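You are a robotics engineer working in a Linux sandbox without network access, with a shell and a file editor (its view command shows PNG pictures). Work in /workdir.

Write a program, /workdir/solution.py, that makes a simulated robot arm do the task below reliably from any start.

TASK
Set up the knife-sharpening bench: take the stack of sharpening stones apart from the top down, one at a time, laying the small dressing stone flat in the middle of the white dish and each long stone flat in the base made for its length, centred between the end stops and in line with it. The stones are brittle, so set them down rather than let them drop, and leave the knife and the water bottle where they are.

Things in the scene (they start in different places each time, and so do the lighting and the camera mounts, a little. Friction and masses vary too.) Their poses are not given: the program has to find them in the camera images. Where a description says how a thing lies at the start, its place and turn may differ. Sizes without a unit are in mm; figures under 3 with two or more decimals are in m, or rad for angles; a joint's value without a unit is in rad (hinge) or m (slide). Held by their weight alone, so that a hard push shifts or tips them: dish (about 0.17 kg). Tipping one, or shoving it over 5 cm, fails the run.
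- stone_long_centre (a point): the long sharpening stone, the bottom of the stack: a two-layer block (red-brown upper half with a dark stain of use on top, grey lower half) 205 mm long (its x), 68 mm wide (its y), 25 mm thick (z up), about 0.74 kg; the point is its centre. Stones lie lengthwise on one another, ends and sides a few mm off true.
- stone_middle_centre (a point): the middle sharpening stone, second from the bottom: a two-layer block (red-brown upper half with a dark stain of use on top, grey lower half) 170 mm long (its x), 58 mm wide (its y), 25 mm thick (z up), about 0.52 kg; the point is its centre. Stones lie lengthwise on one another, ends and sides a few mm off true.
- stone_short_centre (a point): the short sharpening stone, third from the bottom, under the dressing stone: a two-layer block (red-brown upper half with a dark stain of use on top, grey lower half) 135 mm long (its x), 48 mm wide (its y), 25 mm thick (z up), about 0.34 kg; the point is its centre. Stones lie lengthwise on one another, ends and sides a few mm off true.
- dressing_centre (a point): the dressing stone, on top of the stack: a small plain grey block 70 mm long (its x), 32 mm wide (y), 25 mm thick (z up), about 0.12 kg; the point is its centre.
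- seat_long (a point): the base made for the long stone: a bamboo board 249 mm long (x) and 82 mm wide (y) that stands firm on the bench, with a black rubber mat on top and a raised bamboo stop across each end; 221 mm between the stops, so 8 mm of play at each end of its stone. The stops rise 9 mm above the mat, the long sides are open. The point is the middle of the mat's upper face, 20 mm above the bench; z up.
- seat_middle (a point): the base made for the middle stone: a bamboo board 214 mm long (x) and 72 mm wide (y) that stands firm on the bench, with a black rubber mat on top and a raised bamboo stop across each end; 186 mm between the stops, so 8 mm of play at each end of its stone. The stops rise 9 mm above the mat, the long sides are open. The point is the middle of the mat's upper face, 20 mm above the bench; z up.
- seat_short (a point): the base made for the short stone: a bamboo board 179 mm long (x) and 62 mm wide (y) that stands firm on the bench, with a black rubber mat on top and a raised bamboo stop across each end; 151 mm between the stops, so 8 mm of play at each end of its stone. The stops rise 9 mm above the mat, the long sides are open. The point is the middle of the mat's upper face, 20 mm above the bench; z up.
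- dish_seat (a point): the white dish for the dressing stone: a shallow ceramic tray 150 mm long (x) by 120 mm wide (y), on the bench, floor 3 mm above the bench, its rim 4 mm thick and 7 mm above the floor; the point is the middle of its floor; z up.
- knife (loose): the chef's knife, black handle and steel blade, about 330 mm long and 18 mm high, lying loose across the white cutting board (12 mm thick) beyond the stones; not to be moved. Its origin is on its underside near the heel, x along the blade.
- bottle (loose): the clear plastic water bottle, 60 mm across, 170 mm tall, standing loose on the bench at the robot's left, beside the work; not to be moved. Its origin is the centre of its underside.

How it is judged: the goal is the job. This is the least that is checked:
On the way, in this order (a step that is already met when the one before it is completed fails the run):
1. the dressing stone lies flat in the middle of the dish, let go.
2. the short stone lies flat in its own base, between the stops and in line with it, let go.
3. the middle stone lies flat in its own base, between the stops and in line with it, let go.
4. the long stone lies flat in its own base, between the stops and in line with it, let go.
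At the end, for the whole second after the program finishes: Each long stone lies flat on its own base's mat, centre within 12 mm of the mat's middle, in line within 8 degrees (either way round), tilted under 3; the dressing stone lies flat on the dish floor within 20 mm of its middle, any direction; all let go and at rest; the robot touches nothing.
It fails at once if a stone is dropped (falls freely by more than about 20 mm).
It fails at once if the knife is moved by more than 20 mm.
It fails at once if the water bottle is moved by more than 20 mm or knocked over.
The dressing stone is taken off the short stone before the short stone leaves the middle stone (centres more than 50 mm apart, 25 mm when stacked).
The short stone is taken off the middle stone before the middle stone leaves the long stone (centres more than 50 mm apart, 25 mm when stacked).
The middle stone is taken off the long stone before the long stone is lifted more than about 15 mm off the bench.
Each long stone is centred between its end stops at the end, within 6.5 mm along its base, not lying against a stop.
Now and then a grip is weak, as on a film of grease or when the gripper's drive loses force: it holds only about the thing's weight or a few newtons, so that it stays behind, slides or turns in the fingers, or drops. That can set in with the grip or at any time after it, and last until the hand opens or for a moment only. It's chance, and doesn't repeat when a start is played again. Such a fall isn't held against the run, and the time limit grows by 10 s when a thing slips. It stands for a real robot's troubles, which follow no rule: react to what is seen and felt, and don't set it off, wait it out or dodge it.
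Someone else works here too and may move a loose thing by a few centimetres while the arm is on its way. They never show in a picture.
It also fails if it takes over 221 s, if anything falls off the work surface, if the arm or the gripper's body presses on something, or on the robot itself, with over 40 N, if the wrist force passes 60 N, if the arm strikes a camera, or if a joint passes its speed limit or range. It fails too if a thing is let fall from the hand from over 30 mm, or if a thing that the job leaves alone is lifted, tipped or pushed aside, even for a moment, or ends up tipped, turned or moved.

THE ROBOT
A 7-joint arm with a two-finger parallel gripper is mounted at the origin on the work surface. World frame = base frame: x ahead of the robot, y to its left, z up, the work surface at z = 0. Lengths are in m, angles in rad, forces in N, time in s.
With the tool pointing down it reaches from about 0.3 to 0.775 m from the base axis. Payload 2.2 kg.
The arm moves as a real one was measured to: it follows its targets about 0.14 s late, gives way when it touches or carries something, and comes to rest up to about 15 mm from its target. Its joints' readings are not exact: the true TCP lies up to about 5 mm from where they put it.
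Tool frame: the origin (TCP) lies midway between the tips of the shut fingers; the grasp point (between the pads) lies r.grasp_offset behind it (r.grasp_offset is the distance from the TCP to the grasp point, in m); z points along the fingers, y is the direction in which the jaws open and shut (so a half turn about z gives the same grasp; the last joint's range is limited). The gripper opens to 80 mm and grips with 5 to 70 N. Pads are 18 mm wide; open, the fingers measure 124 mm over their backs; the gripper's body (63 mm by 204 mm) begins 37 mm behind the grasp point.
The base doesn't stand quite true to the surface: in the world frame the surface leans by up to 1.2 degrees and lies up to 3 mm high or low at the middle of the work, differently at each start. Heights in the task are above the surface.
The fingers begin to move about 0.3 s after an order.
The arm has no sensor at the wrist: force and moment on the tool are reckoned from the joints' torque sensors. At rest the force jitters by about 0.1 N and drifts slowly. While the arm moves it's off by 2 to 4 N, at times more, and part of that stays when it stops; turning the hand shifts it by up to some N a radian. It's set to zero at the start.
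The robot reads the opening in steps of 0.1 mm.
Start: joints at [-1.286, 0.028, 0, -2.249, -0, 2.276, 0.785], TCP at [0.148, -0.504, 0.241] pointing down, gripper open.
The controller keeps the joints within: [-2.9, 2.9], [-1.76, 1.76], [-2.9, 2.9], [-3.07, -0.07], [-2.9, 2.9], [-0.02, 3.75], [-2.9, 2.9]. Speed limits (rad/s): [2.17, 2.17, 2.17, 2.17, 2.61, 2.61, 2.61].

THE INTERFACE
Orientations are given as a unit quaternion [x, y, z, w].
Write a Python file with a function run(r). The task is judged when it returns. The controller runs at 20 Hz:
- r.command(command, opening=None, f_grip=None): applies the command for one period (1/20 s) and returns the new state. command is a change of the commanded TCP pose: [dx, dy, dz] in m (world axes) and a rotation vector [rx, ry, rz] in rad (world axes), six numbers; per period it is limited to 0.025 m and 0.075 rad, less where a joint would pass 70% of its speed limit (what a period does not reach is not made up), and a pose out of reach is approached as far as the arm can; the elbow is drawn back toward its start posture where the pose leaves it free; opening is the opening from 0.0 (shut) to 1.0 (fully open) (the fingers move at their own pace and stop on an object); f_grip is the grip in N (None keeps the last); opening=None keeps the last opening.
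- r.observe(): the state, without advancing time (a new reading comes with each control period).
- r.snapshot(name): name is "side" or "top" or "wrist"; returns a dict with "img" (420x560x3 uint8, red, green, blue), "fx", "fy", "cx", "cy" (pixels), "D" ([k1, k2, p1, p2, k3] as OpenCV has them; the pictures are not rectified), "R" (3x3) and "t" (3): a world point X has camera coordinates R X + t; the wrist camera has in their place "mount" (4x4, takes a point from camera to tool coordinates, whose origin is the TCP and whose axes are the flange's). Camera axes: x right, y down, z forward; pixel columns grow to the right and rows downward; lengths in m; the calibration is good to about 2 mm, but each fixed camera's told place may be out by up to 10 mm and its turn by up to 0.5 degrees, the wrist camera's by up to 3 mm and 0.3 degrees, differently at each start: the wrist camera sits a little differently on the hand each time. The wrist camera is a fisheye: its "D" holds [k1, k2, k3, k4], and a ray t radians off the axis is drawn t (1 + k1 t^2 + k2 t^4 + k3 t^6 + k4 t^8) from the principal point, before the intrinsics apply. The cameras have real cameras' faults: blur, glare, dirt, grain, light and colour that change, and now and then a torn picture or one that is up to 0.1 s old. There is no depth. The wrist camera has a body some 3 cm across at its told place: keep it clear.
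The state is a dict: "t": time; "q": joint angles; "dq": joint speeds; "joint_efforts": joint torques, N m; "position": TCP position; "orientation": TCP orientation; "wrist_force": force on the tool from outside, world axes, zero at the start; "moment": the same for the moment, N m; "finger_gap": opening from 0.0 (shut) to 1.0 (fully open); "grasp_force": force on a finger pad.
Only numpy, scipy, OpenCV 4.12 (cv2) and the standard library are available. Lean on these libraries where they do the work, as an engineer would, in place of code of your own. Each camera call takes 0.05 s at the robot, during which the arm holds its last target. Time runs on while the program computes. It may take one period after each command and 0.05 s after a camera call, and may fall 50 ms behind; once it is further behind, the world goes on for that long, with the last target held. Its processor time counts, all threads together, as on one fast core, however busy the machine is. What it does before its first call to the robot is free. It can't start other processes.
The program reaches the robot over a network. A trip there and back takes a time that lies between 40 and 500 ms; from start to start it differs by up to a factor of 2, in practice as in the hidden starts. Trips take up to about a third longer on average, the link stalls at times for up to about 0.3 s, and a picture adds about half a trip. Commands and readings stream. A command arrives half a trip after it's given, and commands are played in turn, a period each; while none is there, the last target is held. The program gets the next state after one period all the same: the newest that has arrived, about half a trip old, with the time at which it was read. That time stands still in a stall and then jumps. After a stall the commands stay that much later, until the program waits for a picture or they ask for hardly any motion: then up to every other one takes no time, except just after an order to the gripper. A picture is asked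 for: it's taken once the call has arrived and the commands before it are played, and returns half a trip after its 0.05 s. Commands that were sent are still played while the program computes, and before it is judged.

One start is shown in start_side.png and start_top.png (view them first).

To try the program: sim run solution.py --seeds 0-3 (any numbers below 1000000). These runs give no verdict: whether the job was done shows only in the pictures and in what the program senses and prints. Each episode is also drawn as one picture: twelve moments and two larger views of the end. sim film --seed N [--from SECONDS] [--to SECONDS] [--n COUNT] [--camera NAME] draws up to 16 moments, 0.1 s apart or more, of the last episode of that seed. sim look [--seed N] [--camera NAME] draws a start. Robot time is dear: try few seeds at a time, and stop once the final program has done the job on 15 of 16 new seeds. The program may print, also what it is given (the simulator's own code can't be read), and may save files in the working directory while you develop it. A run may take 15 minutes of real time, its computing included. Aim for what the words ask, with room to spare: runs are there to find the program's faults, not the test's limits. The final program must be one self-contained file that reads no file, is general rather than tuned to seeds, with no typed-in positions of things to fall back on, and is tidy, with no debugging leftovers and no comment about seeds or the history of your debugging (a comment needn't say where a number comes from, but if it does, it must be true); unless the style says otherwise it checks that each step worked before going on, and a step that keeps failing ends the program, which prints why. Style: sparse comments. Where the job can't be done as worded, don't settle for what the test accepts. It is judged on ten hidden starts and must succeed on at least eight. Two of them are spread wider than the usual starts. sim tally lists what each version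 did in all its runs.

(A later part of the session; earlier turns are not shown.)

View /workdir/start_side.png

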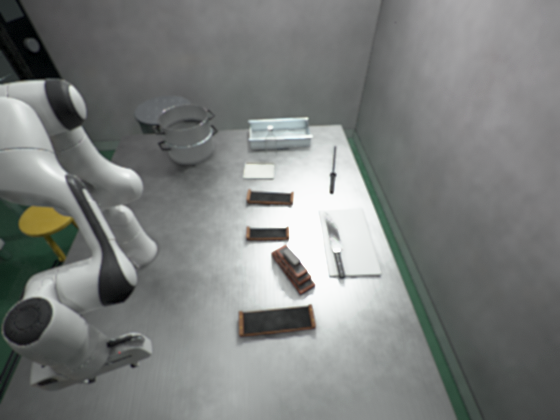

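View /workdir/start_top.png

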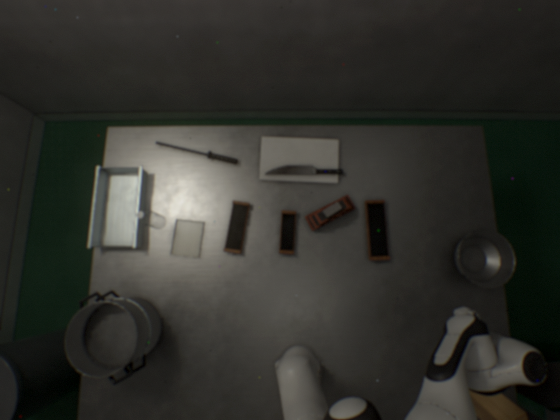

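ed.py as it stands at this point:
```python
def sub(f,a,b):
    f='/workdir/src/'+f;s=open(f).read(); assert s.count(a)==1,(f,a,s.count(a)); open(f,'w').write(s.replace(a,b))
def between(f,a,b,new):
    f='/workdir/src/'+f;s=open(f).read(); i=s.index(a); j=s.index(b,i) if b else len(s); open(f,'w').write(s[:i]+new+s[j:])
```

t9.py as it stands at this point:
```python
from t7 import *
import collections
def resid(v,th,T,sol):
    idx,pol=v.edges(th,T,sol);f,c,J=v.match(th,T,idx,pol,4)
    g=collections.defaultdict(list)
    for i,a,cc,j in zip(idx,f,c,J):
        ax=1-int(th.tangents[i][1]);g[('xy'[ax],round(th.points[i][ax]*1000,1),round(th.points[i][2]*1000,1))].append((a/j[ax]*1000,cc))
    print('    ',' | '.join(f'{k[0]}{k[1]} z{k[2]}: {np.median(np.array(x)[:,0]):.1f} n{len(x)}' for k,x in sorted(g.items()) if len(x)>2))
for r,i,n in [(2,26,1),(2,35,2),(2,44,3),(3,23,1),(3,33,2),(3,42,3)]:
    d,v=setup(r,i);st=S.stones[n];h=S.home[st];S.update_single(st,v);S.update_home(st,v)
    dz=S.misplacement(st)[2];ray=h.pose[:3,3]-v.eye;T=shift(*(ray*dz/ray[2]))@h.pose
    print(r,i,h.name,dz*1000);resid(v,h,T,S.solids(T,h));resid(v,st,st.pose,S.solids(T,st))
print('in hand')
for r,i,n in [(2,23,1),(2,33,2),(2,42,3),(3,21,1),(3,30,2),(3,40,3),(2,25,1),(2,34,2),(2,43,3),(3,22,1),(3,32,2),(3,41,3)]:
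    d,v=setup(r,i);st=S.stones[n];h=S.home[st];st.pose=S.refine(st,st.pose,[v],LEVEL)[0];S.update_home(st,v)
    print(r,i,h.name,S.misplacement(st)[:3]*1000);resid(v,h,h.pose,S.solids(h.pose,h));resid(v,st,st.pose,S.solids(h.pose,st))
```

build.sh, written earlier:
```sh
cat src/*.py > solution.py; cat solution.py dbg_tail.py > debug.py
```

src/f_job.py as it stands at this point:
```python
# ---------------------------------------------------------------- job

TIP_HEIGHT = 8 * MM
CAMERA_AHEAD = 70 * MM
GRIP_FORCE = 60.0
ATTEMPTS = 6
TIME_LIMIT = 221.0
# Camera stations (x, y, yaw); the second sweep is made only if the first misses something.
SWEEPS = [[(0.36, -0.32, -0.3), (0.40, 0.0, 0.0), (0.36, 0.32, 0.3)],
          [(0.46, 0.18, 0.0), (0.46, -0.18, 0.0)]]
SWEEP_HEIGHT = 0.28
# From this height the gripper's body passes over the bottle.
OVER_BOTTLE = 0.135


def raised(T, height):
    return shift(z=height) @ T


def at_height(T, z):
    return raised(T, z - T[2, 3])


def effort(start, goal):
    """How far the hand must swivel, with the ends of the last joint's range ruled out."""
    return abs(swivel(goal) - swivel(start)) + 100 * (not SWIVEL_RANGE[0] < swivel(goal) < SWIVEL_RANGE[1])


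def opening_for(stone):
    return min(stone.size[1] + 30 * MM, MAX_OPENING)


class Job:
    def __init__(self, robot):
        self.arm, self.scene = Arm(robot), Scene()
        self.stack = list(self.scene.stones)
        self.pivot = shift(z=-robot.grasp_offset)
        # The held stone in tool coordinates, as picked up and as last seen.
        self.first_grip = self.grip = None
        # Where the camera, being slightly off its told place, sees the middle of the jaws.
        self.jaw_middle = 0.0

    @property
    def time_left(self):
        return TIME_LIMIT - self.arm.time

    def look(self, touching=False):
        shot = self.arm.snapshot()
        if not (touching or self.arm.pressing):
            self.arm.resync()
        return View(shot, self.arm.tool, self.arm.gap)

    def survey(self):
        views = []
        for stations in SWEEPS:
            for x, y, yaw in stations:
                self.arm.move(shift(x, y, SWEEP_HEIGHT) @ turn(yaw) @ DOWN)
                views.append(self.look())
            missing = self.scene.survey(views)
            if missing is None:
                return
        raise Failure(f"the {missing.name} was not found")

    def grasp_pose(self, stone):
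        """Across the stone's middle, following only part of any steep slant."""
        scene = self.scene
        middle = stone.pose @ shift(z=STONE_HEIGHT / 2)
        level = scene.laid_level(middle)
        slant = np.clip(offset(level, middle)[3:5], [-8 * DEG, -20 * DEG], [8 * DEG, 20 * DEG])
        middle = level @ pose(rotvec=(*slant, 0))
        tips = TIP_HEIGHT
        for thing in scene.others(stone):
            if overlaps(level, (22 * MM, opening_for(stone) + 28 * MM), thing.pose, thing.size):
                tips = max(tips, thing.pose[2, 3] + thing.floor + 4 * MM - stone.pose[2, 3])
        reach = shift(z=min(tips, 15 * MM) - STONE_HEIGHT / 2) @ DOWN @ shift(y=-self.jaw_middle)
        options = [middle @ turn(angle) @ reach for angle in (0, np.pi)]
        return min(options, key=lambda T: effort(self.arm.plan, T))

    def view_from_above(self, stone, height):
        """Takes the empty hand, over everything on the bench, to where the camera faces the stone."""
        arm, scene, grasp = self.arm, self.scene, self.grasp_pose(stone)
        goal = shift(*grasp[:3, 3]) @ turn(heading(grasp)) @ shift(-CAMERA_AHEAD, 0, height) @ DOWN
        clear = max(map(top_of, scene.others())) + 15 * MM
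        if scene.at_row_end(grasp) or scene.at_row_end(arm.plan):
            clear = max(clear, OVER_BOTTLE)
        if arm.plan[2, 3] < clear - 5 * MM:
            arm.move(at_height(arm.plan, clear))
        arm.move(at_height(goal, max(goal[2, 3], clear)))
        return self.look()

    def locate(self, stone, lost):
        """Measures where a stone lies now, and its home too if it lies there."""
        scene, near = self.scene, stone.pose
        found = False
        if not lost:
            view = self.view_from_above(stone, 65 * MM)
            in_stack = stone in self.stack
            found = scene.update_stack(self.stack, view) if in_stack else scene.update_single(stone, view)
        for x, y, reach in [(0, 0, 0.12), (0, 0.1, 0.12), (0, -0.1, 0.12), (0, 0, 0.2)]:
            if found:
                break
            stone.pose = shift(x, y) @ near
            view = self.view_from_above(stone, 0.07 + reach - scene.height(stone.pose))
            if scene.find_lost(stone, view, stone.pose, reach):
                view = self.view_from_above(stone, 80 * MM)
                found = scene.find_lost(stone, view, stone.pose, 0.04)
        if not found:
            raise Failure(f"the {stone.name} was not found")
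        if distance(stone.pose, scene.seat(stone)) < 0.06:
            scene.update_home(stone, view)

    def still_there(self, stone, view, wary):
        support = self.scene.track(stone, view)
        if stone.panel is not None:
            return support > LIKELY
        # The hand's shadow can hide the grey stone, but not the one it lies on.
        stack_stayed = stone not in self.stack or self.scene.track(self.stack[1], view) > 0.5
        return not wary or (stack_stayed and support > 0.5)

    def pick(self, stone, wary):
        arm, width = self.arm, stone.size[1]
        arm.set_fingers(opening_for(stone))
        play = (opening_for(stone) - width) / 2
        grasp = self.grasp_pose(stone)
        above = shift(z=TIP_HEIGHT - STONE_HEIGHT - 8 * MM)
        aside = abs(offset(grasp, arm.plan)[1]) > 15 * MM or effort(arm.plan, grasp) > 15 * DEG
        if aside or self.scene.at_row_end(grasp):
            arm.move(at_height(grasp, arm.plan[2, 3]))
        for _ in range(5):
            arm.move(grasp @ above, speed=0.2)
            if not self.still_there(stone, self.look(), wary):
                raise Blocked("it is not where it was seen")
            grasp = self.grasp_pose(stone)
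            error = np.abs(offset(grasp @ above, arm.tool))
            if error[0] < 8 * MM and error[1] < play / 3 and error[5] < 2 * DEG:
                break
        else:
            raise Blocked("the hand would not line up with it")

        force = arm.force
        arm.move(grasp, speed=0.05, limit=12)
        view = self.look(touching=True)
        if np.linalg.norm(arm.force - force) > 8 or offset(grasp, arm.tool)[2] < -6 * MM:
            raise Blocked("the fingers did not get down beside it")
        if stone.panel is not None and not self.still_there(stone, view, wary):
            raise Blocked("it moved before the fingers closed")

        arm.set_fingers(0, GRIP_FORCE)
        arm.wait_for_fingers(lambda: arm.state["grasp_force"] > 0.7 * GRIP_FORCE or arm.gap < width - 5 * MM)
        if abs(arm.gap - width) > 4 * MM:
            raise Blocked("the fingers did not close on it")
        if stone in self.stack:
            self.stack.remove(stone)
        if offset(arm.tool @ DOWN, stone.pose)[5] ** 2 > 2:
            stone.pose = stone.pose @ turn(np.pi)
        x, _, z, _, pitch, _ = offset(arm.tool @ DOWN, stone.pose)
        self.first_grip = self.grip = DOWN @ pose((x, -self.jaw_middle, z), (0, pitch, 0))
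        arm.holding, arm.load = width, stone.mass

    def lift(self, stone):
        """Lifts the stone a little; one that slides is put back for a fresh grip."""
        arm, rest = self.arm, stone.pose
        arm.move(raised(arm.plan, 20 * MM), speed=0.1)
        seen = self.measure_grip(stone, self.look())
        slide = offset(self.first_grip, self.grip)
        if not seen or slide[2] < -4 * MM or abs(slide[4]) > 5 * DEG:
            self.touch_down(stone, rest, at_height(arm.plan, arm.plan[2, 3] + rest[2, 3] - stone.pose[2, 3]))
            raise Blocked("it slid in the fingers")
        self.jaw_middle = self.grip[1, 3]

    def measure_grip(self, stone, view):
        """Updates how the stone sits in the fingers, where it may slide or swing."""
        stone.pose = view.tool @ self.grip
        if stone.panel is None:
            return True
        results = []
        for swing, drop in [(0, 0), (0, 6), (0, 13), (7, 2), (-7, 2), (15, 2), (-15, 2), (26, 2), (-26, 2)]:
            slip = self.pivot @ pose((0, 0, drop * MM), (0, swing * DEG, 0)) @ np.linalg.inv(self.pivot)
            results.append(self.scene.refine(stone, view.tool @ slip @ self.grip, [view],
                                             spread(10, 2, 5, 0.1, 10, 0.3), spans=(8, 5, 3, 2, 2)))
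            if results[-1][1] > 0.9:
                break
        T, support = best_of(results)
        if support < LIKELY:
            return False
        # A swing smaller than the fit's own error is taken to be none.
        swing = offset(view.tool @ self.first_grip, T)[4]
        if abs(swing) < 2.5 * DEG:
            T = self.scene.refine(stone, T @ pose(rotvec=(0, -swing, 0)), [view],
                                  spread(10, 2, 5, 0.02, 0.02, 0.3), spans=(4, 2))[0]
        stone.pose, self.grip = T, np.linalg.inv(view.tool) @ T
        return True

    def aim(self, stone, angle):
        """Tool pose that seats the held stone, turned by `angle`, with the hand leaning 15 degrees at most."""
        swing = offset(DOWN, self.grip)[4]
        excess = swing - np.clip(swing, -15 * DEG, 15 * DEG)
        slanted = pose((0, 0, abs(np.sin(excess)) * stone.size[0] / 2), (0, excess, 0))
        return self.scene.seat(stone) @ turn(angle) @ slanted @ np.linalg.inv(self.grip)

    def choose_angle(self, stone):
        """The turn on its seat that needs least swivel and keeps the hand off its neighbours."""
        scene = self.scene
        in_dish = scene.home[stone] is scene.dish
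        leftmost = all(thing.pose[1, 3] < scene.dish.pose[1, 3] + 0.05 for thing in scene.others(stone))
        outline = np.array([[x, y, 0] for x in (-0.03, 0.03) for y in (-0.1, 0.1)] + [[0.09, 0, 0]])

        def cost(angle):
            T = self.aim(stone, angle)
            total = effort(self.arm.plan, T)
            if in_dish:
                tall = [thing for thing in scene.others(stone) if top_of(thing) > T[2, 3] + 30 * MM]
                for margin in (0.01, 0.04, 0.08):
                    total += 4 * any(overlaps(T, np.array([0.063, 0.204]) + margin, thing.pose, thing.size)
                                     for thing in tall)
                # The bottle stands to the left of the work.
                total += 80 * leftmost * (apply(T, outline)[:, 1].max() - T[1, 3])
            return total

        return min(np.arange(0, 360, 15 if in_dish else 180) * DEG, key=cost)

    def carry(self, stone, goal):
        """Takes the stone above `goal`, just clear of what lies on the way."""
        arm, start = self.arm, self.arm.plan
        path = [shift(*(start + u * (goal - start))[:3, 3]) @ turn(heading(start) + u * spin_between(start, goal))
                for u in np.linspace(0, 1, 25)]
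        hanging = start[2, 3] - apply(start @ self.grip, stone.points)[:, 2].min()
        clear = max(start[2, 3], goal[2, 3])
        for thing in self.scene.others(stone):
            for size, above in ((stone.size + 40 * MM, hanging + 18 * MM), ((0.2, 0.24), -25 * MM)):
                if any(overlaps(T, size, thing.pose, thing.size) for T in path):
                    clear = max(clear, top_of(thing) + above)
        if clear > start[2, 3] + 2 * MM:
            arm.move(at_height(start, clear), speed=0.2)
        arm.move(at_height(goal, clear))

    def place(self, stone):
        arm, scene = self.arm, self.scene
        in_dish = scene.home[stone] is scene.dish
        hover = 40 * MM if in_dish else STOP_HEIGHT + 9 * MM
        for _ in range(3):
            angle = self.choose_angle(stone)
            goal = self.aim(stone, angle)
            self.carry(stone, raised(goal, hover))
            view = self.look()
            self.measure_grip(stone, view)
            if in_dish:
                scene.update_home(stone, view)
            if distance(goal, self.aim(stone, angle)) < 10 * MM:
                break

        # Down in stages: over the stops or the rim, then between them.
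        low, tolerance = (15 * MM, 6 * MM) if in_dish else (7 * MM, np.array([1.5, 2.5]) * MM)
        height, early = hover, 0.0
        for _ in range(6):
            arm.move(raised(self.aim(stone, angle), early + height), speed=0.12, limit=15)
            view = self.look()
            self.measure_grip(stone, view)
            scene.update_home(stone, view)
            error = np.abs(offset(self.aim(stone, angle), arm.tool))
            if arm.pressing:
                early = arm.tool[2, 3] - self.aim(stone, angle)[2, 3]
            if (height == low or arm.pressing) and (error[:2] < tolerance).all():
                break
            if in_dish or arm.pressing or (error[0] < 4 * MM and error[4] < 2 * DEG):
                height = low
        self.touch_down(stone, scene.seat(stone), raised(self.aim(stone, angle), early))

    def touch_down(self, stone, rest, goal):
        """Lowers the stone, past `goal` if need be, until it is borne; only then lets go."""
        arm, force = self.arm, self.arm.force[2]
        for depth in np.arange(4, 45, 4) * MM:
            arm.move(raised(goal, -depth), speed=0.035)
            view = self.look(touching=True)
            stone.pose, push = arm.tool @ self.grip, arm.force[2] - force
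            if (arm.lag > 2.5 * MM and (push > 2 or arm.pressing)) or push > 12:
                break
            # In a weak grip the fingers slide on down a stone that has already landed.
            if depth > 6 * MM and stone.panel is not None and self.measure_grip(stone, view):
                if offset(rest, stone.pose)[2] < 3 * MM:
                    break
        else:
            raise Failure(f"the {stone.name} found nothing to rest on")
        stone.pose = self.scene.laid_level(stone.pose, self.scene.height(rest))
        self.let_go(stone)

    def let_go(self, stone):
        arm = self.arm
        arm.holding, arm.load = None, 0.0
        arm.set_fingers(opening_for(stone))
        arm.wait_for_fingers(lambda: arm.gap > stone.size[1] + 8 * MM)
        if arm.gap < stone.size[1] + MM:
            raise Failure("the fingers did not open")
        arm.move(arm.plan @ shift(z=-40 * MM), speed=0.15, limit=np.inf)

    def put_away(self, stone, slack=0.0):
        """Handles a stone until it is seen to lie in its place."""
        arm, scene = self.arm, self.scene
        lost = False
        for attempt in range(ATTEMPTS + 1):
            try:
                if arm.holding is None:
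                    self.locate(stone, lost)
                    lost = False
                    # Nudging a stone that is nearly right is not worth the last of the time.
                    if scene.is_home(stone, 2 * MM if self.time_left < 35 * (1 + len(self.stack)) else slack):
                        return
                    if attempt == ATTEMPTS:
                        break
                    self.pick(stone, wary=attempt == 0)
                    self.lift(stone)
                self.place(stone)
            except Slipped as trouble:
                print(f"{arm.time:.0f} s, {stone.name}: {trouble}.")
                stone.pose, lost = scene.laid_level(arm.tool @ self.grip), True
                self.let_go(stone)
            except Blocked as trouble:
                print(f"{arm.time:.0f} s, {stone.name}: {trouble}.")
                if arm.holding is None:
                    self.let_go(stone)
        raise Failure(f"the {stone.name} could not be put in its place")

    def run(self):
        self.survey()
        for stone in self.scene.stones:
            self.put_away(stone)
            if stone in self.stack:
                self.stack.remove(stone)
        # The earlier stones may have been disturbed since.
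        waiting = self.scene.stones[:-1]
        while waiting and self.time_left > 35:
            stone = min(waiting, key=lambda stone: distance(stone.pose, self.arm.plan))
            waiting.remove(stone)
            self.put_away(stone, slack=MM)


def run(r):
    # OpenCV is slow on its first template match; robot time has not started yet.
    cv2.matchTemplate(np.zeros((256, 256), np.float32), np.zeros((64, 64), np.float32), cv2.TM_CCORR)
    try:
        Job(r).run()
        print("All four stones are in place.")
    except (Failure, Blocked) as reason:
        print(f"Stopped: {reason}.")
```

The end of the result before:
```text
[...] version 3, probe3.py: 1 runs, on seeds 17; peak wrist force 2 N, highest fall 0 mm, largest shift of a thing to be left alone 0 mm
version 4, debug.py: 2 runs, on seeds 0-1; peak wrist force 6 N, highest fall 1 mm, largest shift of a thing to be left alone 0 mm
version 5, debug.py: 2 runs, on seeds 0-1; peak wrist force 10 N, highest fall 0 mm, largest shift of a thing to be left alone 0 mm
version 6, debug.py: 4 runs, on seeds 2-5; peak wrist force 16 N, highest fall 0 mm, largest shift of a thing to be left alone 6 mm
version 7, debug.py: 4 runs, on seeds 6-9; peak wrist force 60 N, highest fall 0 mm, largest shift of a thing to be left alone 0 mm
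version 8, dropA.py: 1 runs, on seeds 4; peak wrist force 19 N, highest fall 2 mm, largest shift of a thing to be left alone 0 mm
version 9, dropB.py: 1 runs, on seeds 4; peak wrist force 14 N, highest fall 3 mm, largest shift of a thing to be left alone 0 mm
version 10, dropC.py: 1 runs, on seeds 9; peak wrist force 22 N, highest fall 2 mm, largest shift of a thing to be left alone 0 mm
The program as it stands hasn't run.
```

```bash
cd /workdir && sim tally --help; sim --help; ls -la *.png | head -50; cat t7.py; cat t8.py
```

```text
usage: sim tally [-h] [program]

positional arguments:
  program

options:
  -h, --help  show this help message and exit
usage: sim [-h] {run,look,film,tally} ...

positional arguments:
  {run,look,film,tally}

options:
  -h, --help            show this help message and exit
-rw-r--r-- 1 agent agent 2863531 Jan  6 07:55 m.png
-rw-r--r-- 1 agent agent 3029830 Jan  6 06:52 m0.png
-rw-r--r-- 1 agent agent 2365735 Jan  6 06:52 m1.png
-rw-r--r-- 1 agent agent 2342357 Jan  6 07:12 m2.png
-rw-r--r-- 1 agent agent  257655 Jan  1  1970 start_side.png
-rw-r--r-- 1 agent agent  254370 Jan  1  1970 start_top.png
from vis import *
S=Scene();names={t.name:t for t in [*S.stones,S.dish,*S.bases]}
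def setup(r,i,key='poses'):
    log,sh,plane=load(r);d=sh[i];v=rview(d);S.plane=plane
    for t in names.values(): t.pose=d[key].get(t.name)
    return d,v
if __name__=='__main__':
  ims=[]
  for r,i in [(0,3),(0,4),(0,5),(0,6),(0,13),(1,3),(1,4),(1,5),(1,6),(1,11),(1,12),(1,13)]:
    d,v=setup(r,i);th=S.stones[0]
    level=S.stones[1].pose@shift(z=.025) if i<10 or r==0 else S.laid_level(th.pose,S.height(S.seat(th)))
    G=search(th,[v],[],level,(.05,.05),.002,np.arange(-30,31,3)*DEG,3)
    print(r,i)
    R=[S.refine(th,g,[v],ON_PLANE,spans=(4,3,2,2)) for g in G]
    for g,(T,q) in zip(G,R): print('   ',show(g),show(T),round(q,2))
    ims.append(draw(d,v,[(th,R[0][0])],2)[200:600,360:760])
  cv2.imwrite('m.png',np.vstack([np.hstack(ims[i:i+4]) for i in (0,4,8)]))
  for i,n in [(15,1),(16,1),(17,1),(18,1),(19,1),(20,1),(21,1),(22,2),(24,2),(25,2),(26,2),(27,2),(28,2),(30,3),(31,3),(32,3)]:
    d,v=setup(1,i);th=S.stones[n];T,q=S.refine(th,th.pose,[v],spread(10,2,5,.3,10,1),spans=(6,4,3,2,2,2,2));print(i,n,show(T),show(DOWN@np.linalg.inv(v.tool)@T),round(q,2))
from t7 import *
import re
for r in map(int,sys.argv[1:]):
    L=open(f'data/run{r}.txt').read().split('\n')
    log,sh,plane=load(r);S.plane=plane;out=[]
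    for j,l in enumerate(L):
        m=re.search(r'LOOK (\d+) (view_from_above|place)',l)
        if not m or (r==11 and int(m[1])>40): continue
        i=int(m[1]);d=sh[i];v=rview(d)
        nm=re.search(r'(dressing|short|middle|long) stone|grip True',L[j+1])
        st=names[nm[0]] if 'stone' in nm[0] else S.stones[0]
        if 'find short' in L[j+1] and 'find dressing' in L[j+2]: st=S.stones[0]
        if 'loose' in L[j+1]: continue
        for t in names.values(): t.pose=d['before'].get(t.name)
        h=S.home[st];sup=lambda t:float(round(S.refine(t,t.pose,[v],ON_PLANE,spans=(2,))[1],2))
        if m[2]=='place':
            st.pose=d['poses'][st.name]
            if st.panel is not None and not any('update_home' in x for x in L[j+1:j+5]): continue
            ok=S.update_home(st,v);kind='place';q=[sup(h)];chg=offset(d['poses'][h.name],h.pose)[:3]*1000
        elif distance(st.pose,S.seat(st))>.05:
            ok=S.update_stack(S.stones[S.stones.index(st):],v);kind='stack';q=[sup(st)];chg=offset(d['poses'][st.name],st.pose)[:3]*1000
        else:
            ok=S.update_single(st,v) and S.update_home(st,v);kind='home';q=[sup(st),sup(h)];chg=S.misplacement(st)[:3]*1000
        lim=(7 if st.panel is None else 2.5)
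        if not ok or min(q)<.75 or abs(chg).max()>lim: print(r,i,kind,st.name,bool(ok),q,chg)
        out.append(ok)
    print('run',r,len(out))
```

```bash
cd /workdir && cat > e1.py <<'EOF'
from ed import *
f='f_job.py'
sub(f,'''        x, _, z, _, pitch, _ = offset(arm.tool @ DOWN, stone.pose)
        self.first_grip = self.grip = DOWN @ pose((x, -self.jaw_middle, z), (0, pitch, 0))
''','''        # The pads square up a stone that is nearly parallel to them; a rolled one may jam as it lies.
        x, y, z, roll, pitch, _ = offset(arm.tool @ DOWN, stone.pose)
        self.rolled = abs(roll) > 4 * DEG
        if not self.rolled:
            y, roll = -self.jaw_middle, 0
        self.first_grip = self.grip = DOWN @ pose((x, y, z), (roll, pitch, 0))
''')
sub(f,'''        self.first_grip = self.grip = None
''','''        self.first_grip = self.grip = None
        self.rolled = False
''')
between(f,'    def lift(self','    def measure_grip','''    def lift(self, stone, wary):
        """Lifts the stone a little; one that slides is put back for a fresh grip."""
        arm, rest = self.arm, stone.pose
        arm.move(raised(arm.plan, 20 * MM), speed=0.1)
        seen = self.measure_grip(stone, self.look())
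        slide = offset(self.first_grip, self.grip)
        if seen and slide[2] > -4 * MM and abs(slide[4]) < 5 * DEG:
            if not self.rolled:
                self.jaw_middle = self.grip[1, 3]
        elif wary and tilt(rest, self.scene.plane) < 3 * DEG:
            self.touch_down(stone, rest, raised(arm.plan, rest[2, 3] - stone.pose[2, 3]))
            raise Blocked("it slid in the fingers")

''')
between(f,'        results = []\n        for swing, drop','        T, support = best_of(results)\n        if support < LIKELY','''        slips = [self.pivot @ pose((0, 0, drop * MM), (0, swing * DEG, 0)) @ np.linalg.inv(self.pivot)
                 for swing, drop in SLIPS]
        starts = [view.tool @ slip @ self.grip for slip in slips]
        freedom = spread(10, 2, 5, 0.1, 10, 0.3)
        if self.rolled:
            roll, freedom = offset(DOWN, self.grip)[3], spread(10, 5, 5, 10, 10, 1)
            starts[1:1] = [stone.pose @ pose(rotvec=(-share * roll, 0, 0)) for share in (0.5, 1)]
        results = []
        for start in starts:
            results.append(self.scene.refine(stone, start, [view], freedom, spans=(8, 5, 3, 2, 2)))
            if results[-1][1] > 0.9:
                break
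''')
between(f,'    def aim(self','    def choose_angle','''    def aim(self, stone, angle):
        """Tool pose that seats the held stone, turned by `angle`, as flat as the hand may lean."""
        slant = offset(DOWN, self.grip)[3:5]
        excess = slant - np.clip(slant, -MAX_LEAN, MAX_LEAN)
        slanted = pose((0, 0, np.abs(np.sin(excess)) @ stone.size[1::-1] / 2), (*excess, 0))
        return self.scene.seat(stone) @ turn(angle) @ slanted @ np.linalg.inv(self.grip)

''')
sub(f,'np.clip(offset(level, middle)[3:5], [-8 * DEG, -20 * DEG], [8 * DEG, 20 * DEG])','np.clip(offset(level, middle)[3:5], -MAX_LEAN, MAX_LEAN)')
sub(f,'''ATTEMPTS = 6
''','''ATTEMPTS = 6
# Roll and pitch up to which the hand's body stays clear of the bench and the bases.
MAX_LEAN = np.array([8, 17]) * DEG
# Swings (degrees) and drops (mm) of a held stone that are tried as first guesses.
SLIPS = [(0, 0), (0, 6), (0, 13), (7, 2), (-7, 2), (15, 2), (-15, 2), (26, 2), (-26, 2)]
''')
sub(f,'self.lift(stone)','self.lift(stone, wary=attempt < 3)')
sub(f,'''                if arm.holding is None:
                    self.locate(stone, lost)
''','''                if arm.holding is None:
                    if self.time_left < 6:
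                        raise Failure(f"time ran out before the {stone.name} was seen in its place")
                    self.locate(stone, lost)
''')
EOF
python3 e1.py && sh build.sh && cat > t9.py <<'EOF'
from t7 import *
class J(Job):
    def __init__(s): s.scene=S;s.pivot=shift(z=-.0088);s.jaw_middle=0;s.rolled=True
for r,i0,seq in [(13,49,[50]),(13,56,[57]),(14,52,[53]),(14,59,[60,61,62,63,64])]:
    d,v=setup(r,i0);st=S.stones[3];j=J()
    if offset(v.tool@DOWN,st.pose)[5]**2>2: st.pose=st.pose@turn(np.pi)
    x,y,z,ro,p,_=offset(v.tool@DOWN,st.pose);j.first_grip=j.grip=DOWN@pose((x,y,z),(ro,p,0))
    print(r,'first',show(DOWN@j.grip))
    for i in seq:
        d,v=setup(r,i,'before')
        ok=j.measure_grip(st,v);print('  ',i,ok,show(DOWN@j.grip),round(S.refine(st,st.pose,[v],ON_PLANE,spans=(2,))[1],2),'aim',show(j.aim(st,0)@DOWN))
EOF
python3 t9.py; head -20 vis.py
```

```text
13 first [  0.8   -2.78 -10.02 -11.8   -0.11   0.01]
   50 True [  0.19  -3.23 -11.53 -10.4   -0.15  -0.21] 1.0 aim [376.22 409.63  31.61   8.04   0.28  -7.42]
13 first [  0.84  -2.16 -10.58 -11.98  -0.07   0.01]
   57 True [  0.84  -3.44 -10.88 -11.61  -0.12  -0.25] 1.0 aim [375.61 410.01  31.72   8.04   0.24  -7.39]
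14 first [ 0.29  2.76 -6.54 19.22  0.48  0.08]
   53 True [-0.11  2.61 -6.54 19.5   0.29  0.61] 1.0 aim [ 515.43 -227.28   32.07   -8.16   -0.18    5.81]
14 first [ 2.17  3.04 -6.78 18.34 -0.44 -0.07]
   60 True [ 2.18  2.42 -7.   18.55 -0.42 -0.12] 1.0 aim [ 513.23 -227.28   31.97   -8.16    0.62    6.43]
   61 True [ 2.2   2.55 -7.12 18.27 -0.41 -0.16] 1.0 aim [ 513.23 -227.39   31.95   -8.16    0.62    6.47]
   62 True [ 2.18  2.62 -7.14 18.29 -0.4  -0.19] 1.0 aim [ 513.26 -227.45   31.98   -8.16    0.61    6.5 ]
   63 True [ 2.17  2.57 -7.13 18.31 -0.41 -0.15] 1.0 aim [ 515.85 -225.73   29.93   -8.17    0.62    6.51]
   64 True [ 2.2   3.   -8.04 18.58 -0.29 -0.52] 1.0 aim [ 515.76 -226.83   30.91   -8.16    0.55    6.9 ]
from dev import *
def load(k): return pickle.load(open(f'data/run{k}.pkl','rb'))
def rview(d): return mkview({**d,'mount':d['fix']@d['mount']})
def sheet(specs,out='m.png',cols=3,k=2,crop=(130,20,430,300),overlay=True):
    ims=[];S=Scene();names={t.name:t for t in [*S.stones,S.dish,*S.bases]};cache={}
    for r,i in specs:
        if r not in cache: cache[r]=load(r)
        d=cache[r][1][i];v=rview(d)
        im=draw(d,v,[(names[n],T) for n,T in d['poses'].items() if distance(T,v.camera)<.25] if overlay else [],k)
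        im=im[crop[1]*k:crop[3]*k,crop[0]*k:crop[2]*k].copy();cv2.putText(im,f'{r}:{i}',(5,20),0,.7,(0,255,255),2);ims.append(im)
    while len(ims)%cols: ims.append(ims[0]*0)
    cv2.imwrite(out,np.vstack([np.hstack(ims[i:i+cols]) for i in range(0,len(ims),cols)]))
if __name__=='__main__':
    sheet([tuple(map(int,a.split(':'))) for a in sys.argv[1:]])
```

```bash
cd /workdir && (cat debug.py drop_tail.py; echo "_drops({3:(3,0,46,4,24)})") > dropB.py && sim run dropB.py --seeds 4 2>&1 | tail -20
```

```text
seed 4: ran (151.37 s, 3.8 s of it while the program computed)
  peaks (forces smoothed over 0.04 s; joint_speed as a share of its limit): {'wrist_N': 13.1, 'joint_speed': 0.46}
  printed:
    48 s, short stone: it fell out of the fingers.
    112 s, long stone: TEST DROP.
    All four stones are in place.
    log 15
      37.3 HOME dressing stone True [  0.9   1.6  -2.9   0.   -0.  -16.2]
      73.4 HOME short stone True [-0.7  0.5  0.9 -0.   0.  -0.2]
      97.0 HOME middle stone True [-0.1  0.4  1.3 -0.   0.  -0.2]
     139.8 HOME long stone True [-0.2  1.9  1.7  0.  -0.   0.1]
     142.8 HOME short stone True [-0.7  0.9  2.  -0.   0.  -0.3]
     145.4 HOME middle stone True [-0.   0.3  1.3 -0.   0.  -0.3]
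     149.3 HOME dressing stone True [ -4.3   1.8  -5.8  -0.   -0.  -16.3]
seed 4 drawn, picture: /workdir/pics/film_20_4.png
1 run
```

```bash
cd /workdir && awk '$1>37 && $1<75' data/run15.txt | grep -v "fit measure_grip" | cut -c1-200; ls pics | head -40
```

View /workdir/pics/film_20_4.png

```text
  37.3 LOOK 13 view_from_above tool [ 490.1 -415.8  137.2   -0.    -0.1  -12. ] err [-0.2 -0.7  2.2 -0.1 -0.1 -0.3] F [ 3.6 -0.6 -1. ] bias [ 3.2 -0.3 -5.2] gap 62.0 gf 0
  37.3     fit refine_level dressing stone [ 558.7 -431.6    2.6    0.     0.2  -12. ] d [ 0.3 -0.3  0.   0.   0.  -0.3] 0.85
  37.3     fit refine_level dressing stone [ 558.4 -431.4   -0.4    0.     0.2  -11.9] d [ 0.1 -0.3  0.   0.   0.  -0.2] 0.97
  37.3     fit refine_level dressing stone [ 558.9 -431.8    5.6    0.     0.2  -12. ] d [ 0.5 -0.3 -0.   0.   0.  -0.3] 0.88
  37.3     fit refine_level dressing stone [ 573.4 -434.8    2.6    0.     0.2  -12.4] d [ 1.4 -0.4  0.   0.   0.  -0.7] 0.70
  37.3     fit refine_level dressing stone [ 574.2 -434.8   -0.4    0.     0.2  -12.9] d [ 2.  -0.4  0.   0.   0.  -1.2] 0.73
  37.3     fit refine_level dressing stone [ 572.7 -434.8    5.6    0.     0.2  -12.1] d [ 0.9 -0.3  0.   0.   0.  -0.4] 0.70
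  37.3     fit refine_level dressing stone [ 568.5 -399.3    2.6    0.     0.1   -8.1] d [ 1.4 -0.6  0.   0.  -0.   3.6] 0.56
  37.3     fit refine_level dressing stone [ 568.7 -398.6   -0.4    0.     0.1   -8.6] d [ 1.4 -0.6  0.   0.  -0.   3.1] 0.51
  37.3     fit refine_level dressing stone [ 565.8 -399.4    5.6    0.     0.1   -8.1] d [-1.3 -0.6  0.   0.  -0.   3.7] 0.55
  37.3     find dressing stone [ 558.4 -431.4   -0.4    0.     0.2  -11.9] 0.94
  37.3     fit refine_level dish [ 561.8 -434.4    2.6    0.1    0.1    2.4] d [ 1.2  0.6  0.  -0.  -0.  -0.9] 0.80
  37.3     fit refine_level dish [ 557.7 -433.    -0.4    0.1    0.1    4.3] d [-2.9  2.  -0.   0.   0.   1. ] 0.99
  37.3     fit refine_level dish [ 561.2 -434.8    5.5    0.1    0.1    2.6] d [ 0.6  0.3 -0.1 -0.  -0.  -0.6] 0.79
  37.3     fit refine_level dish [ 554.6 -397.8    2.6    0.1    0.1    3. ] d [ 0.1  1.5 -0.  -0.   0.  -0.2] 0.51
  37.3     fit refine_level dish [ 555.  -398.3   -0.4    0.1    0.1    4.4] d [ 0.4  0.4 -0.   0.  -0.   1.2] 0.51
  37.3     fit refine_level dish [ 552.9 -398.5    5.7    0.1    0.1    4.4] d [-1.6  1.6  0.   0.   0.   1.1] 0.51
  37.3     fit refine_level dish [ 519.9 -440.1    2.7    0.1    0.1    3.9] d [ 1.1 -0.7 -0.   0.   0.   0.7] 0.52
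  37.3     fit refine_level dish [ 519.6 -438.9   -0.3    0.1    0.1    2.7] d [ 1.3  0.4  0.   0.  -0.  -0.6] 0.46
  37.3     fit refine_level dish [ 521.1 -440.4    5.6    0.1    0.1    4.2] d [ 1.7 -1.  -0.1 -0.   0.   0.9] 0.55
  37.3     find dish [ 557.7 -433.    -0.4    0.1    0.1    4.3] 0.96
  37.3 HOME dressing stone True [  0.9   1.6  -2.9   0.   -0.  -16.2]
  41.3 LOOK 14 view_from_above tool [404.7 167.2 135.3  -0.1   0.3  48.4] err [-1.9 -0.3  0.3 -0.3  0.1 -0.1] F [ 5.1  0.2 -0.2] bias [ 3.  -0.5 -4.3] gap 62.0 gf 0
  41.3     fit refine_level short stone [450.9 219.7  48.9   0.1   0.1  48.5] d [ 0.5  1.3  0.1 -0.   0.  -0.1] 1.00
  41.3     fit refine_level short stone [494.  195.6  48.7   0.1   0.1  48.7] d [ 1.  -3.   0.   0.   0.   0.1] 0.19
  41.3     fit refine_level short stone [481.  180.8  48.7   0.1   0.1  48.6] d [-2.7 -3.  -0.   0.  -0.   0. ] 0.19
  41.3     find short stone [450.9 219.7  48.9   0.1   0.1  48.5] 1.00
  41.3 HOME short stone False [-23.1 196.4  25.5  -0.    0.   51.1]
  43.7 LOOK 15 pick tool [450.9 219.3  80.9  -0.1   0.4  48.6] err [-0.2 -0.4 -1.2 -0.4  0.   0.2] F [ 4.1  1.4 -0.1] bias [ 2.3 -0.2 -4.2] gap 78.0 gf 0
  43.7     fit track short stone [452.8 220.1  48.3   0.1   0.1  48.4] d [ 1.5 -1.1 -0.7 -0.   0.  -0.1] 1.00
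  45.6 LOOK 16 pick tool [452.2 220.   56.7  -0.    0.2  48.2] err [-0.6 -0.1  0.3 -0.3 -0.  -0.2] F [4.3 0.4 0.5] bias [ 2.6  0.4 -5.1] gap 78.0 gf 0
  45.6     fit track short stone [453.  220.4  48.1   0.1   0.1  48.5] d [ 0.3  0.  -0.2 -0.   0.   0.1] 1.00
  52.2 LOOK 17 view_from_above tool [406.3 172.9 204.3   0.3  -0.1  48.1] err [-2.1  1.9  2.7  0.3  0.1 -0.2] F [5.5 1.6 0.2] bias [ 2.6  0.4 -5.1] gap 78.0 gf 0
  52.2     loose short stone True [453.2 216.9  49.4   0.1   0.   48.2]
  54.5 LOOK 18 view_from_above tool [405.3 165.4 136.5   0.2   0.   48. ] err [-1.3  0.7 -1.   0.1  0.2 -0.2] F [ 3.9  0.9 -0.1] bias [ 1.8  0.7 -3.5] gap 78.0 gf 0
  54.5     loose short stone True [453.3 217.4  48.8   0.1   0.1  48.1]
  54.5 HOME short stone False [-20.6 194.2  25.3  -0.    0.   50.7]
  57.0 LOOK 19 pick tool [454.3 216.9  80.9   0.3   0.   48.2] err [ 0.9 -0.5 -1.   0.1  0.1  0.1] F [ 4.7 -0.3 -0.1] bias [ 1.3  0.9 -3.9] gap 78.0 gf 0
  57.0     fit track short stone [455.1 218.1  48.4   0.1   0.1  48.1] d [ 1.7 -0.8 -0.4 -0.   0.   0. ] 1.00
  59.0 LOOK 20 pick tool [455.  218.1  56.8   0.2   0.1  48.2] err [-0.2  0.   0.4 -0.   0.   0.1] F [4.7 1.9 1.2] bias [ 2.   0.5 -4.3] gap 78.0 gf 0
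  59.0     fit track short stone [455.3 218.3  48.9   0.1   0.1  47.7] d [ 0.3 -0.1  0.4 -0.   0.  -0.4] 1.00
  61.8 LOOK 21 lift tool [455.  217.9  78.2   0.1   0.1  48.2] err [-0.1 -0.2  1.7 -0.1 -0.   0.1] F [ 4.8 -0.3 -3.1] bias [ 2.   0.5 -4.3] gap 47.3 gf 60
  61.8   grip True [ 0.2 -0.2 -8.4 -0.  -0.  -0.1] to seat [-18.7 194.8  46.2  -0.1   0.   50.7]
  64.3 LOOK 22 place tool [464.6  23.1  77.2   0.2   0.5  -2.4] err [-0.2  0.4 -1.   0.1  0.3  0.1] F [ 3.6 -1.3 -3.3] bias [ 2.   0.6 -2.8] gap 47.3 gf 60
  64.3   grip True [ 0.1 -0.2 -8.5 -0.  -0.  -0.1] to seat [-0.5  0.5 45.3  0.1  0.3  0.1]
  66.2 LOOK 23 place tool [463.7  23.5  49.2   0.4   0.4  -2.6] err [-1.2  0.8 -0.6  0.3  0.2 -0. ] F [ 2.8 -0.3 -2.5] bias [ 1.9  0.4 -2.9] gap 47.3 gf 60
  66.2   grip True [ 0.3 -0.2 -8.5 -0.  -0.  -0. ] to seat [-1.1  0.8 17.4  0.3  0.2  0. ]
  66.2     fit update_home short base [466.   23.3   3.7   0.1   0.1  -2.7] d [ 1.1  0.8  0.4  0.  -0.  -0. ] 0.65
  66.2     fit update_home short base [466.5  22.4  -2.6   0.1   0.1  -2.7] d [ 1.6 -0.1 -6.   0.   0.  -0.1] 1.00
  67.8 LOOK 24 place tool [466.   23.1  33.    0.3   0.2  -2.9] err [-0.3  0.5  0.1  0.3  0.  -0.3] F [ 3.1 -0.2 -2.7] bias [ 1.3  0.1 -3.4] gap 47.3 gf 60
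  67.8   grip True [ 0.3 -0.3 -8.6 -0.  -0.   0. ] to seat [-0.4  0.5  7.1  0.3  0.  -0.3]
  67.8     fit update_home short base [466.9  22.3  -2.8   0.1   0.1  -2.7] d [ 0.4 -0.1 -0.2  0.  -0.  -0. ] 1.00
  67.8     fit update_home short base [466.9  22.3  -2.8   0.1   0.1  -2.7] d [ 0.4 -0.1 -0.1  0.  -0.  -0. ] 1.00
  69.5 LOOK 25 touch_down tool [465.9  22.8  27.7   0.1   0.1  -2.8] err [-0.8  0.3  6.   0.1 -0.1 -0.1] F [-1.5 -0.9  7.5] bias [ 1.1 -0.2 -3.8] gap 47.3 gf 60
  73.4 LOOK 26 view_from_above tool [397.2  25.9  91.4   0.   -0.   -2.7] err [ 1.  -0.1  1.2  0.  -0.   0. ] F [ 5.  -1.2  0.2] bias [ 1.1 -0.2 -3.8] gap 78.0 gf 0
  73.4     fit track short stone [464.3  23.3  19.1   0.1   0.2  -2.8] d [-1.9  0.6  1.9 -0.   0.  -0. ] 1.00
  73.4     fit update_home short base [464.9  22.8  -1.8   0.1   0.1  -2.6] d [-2.   0.4  1.1 -0.   0.   0.1] 0.88
  73.4     fit update_home short base [464.9  22.8  -1.7   0.1   0.1  -2.6] d [-2.   0.4  1.1 -0.   0.   0.1] 0.89
  73.4 HOME short stone True [-0.7  0.5  0.9 -0.   0.  -0.2]
film_12_2.png
film_12_3.png
film_12_4.png
film_12_5.png
film_16_6.png
film_16_7.png
film_16_8.png
film_16_9.png
film_17_4.png
film_18_4.png
film_19_9.png
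film_20_4.png
film_2_1.png
film_2_2.png
film_3_3.png
film_4_17.png
film_6_0.png
film_6_1.png
film_8_0.png
film_8_1.png
look_1.png
look_10.png
look_11.png
look_12.png
look_13.png
look_14.png
look_15.png
look_16.png
look_17.png
look_18.png
look_19.png
look_2.png
look_20.png
look_21.png
look_22.png
look_23.png
look_3.png
look_4.png
look_5.png
look_6.png
```

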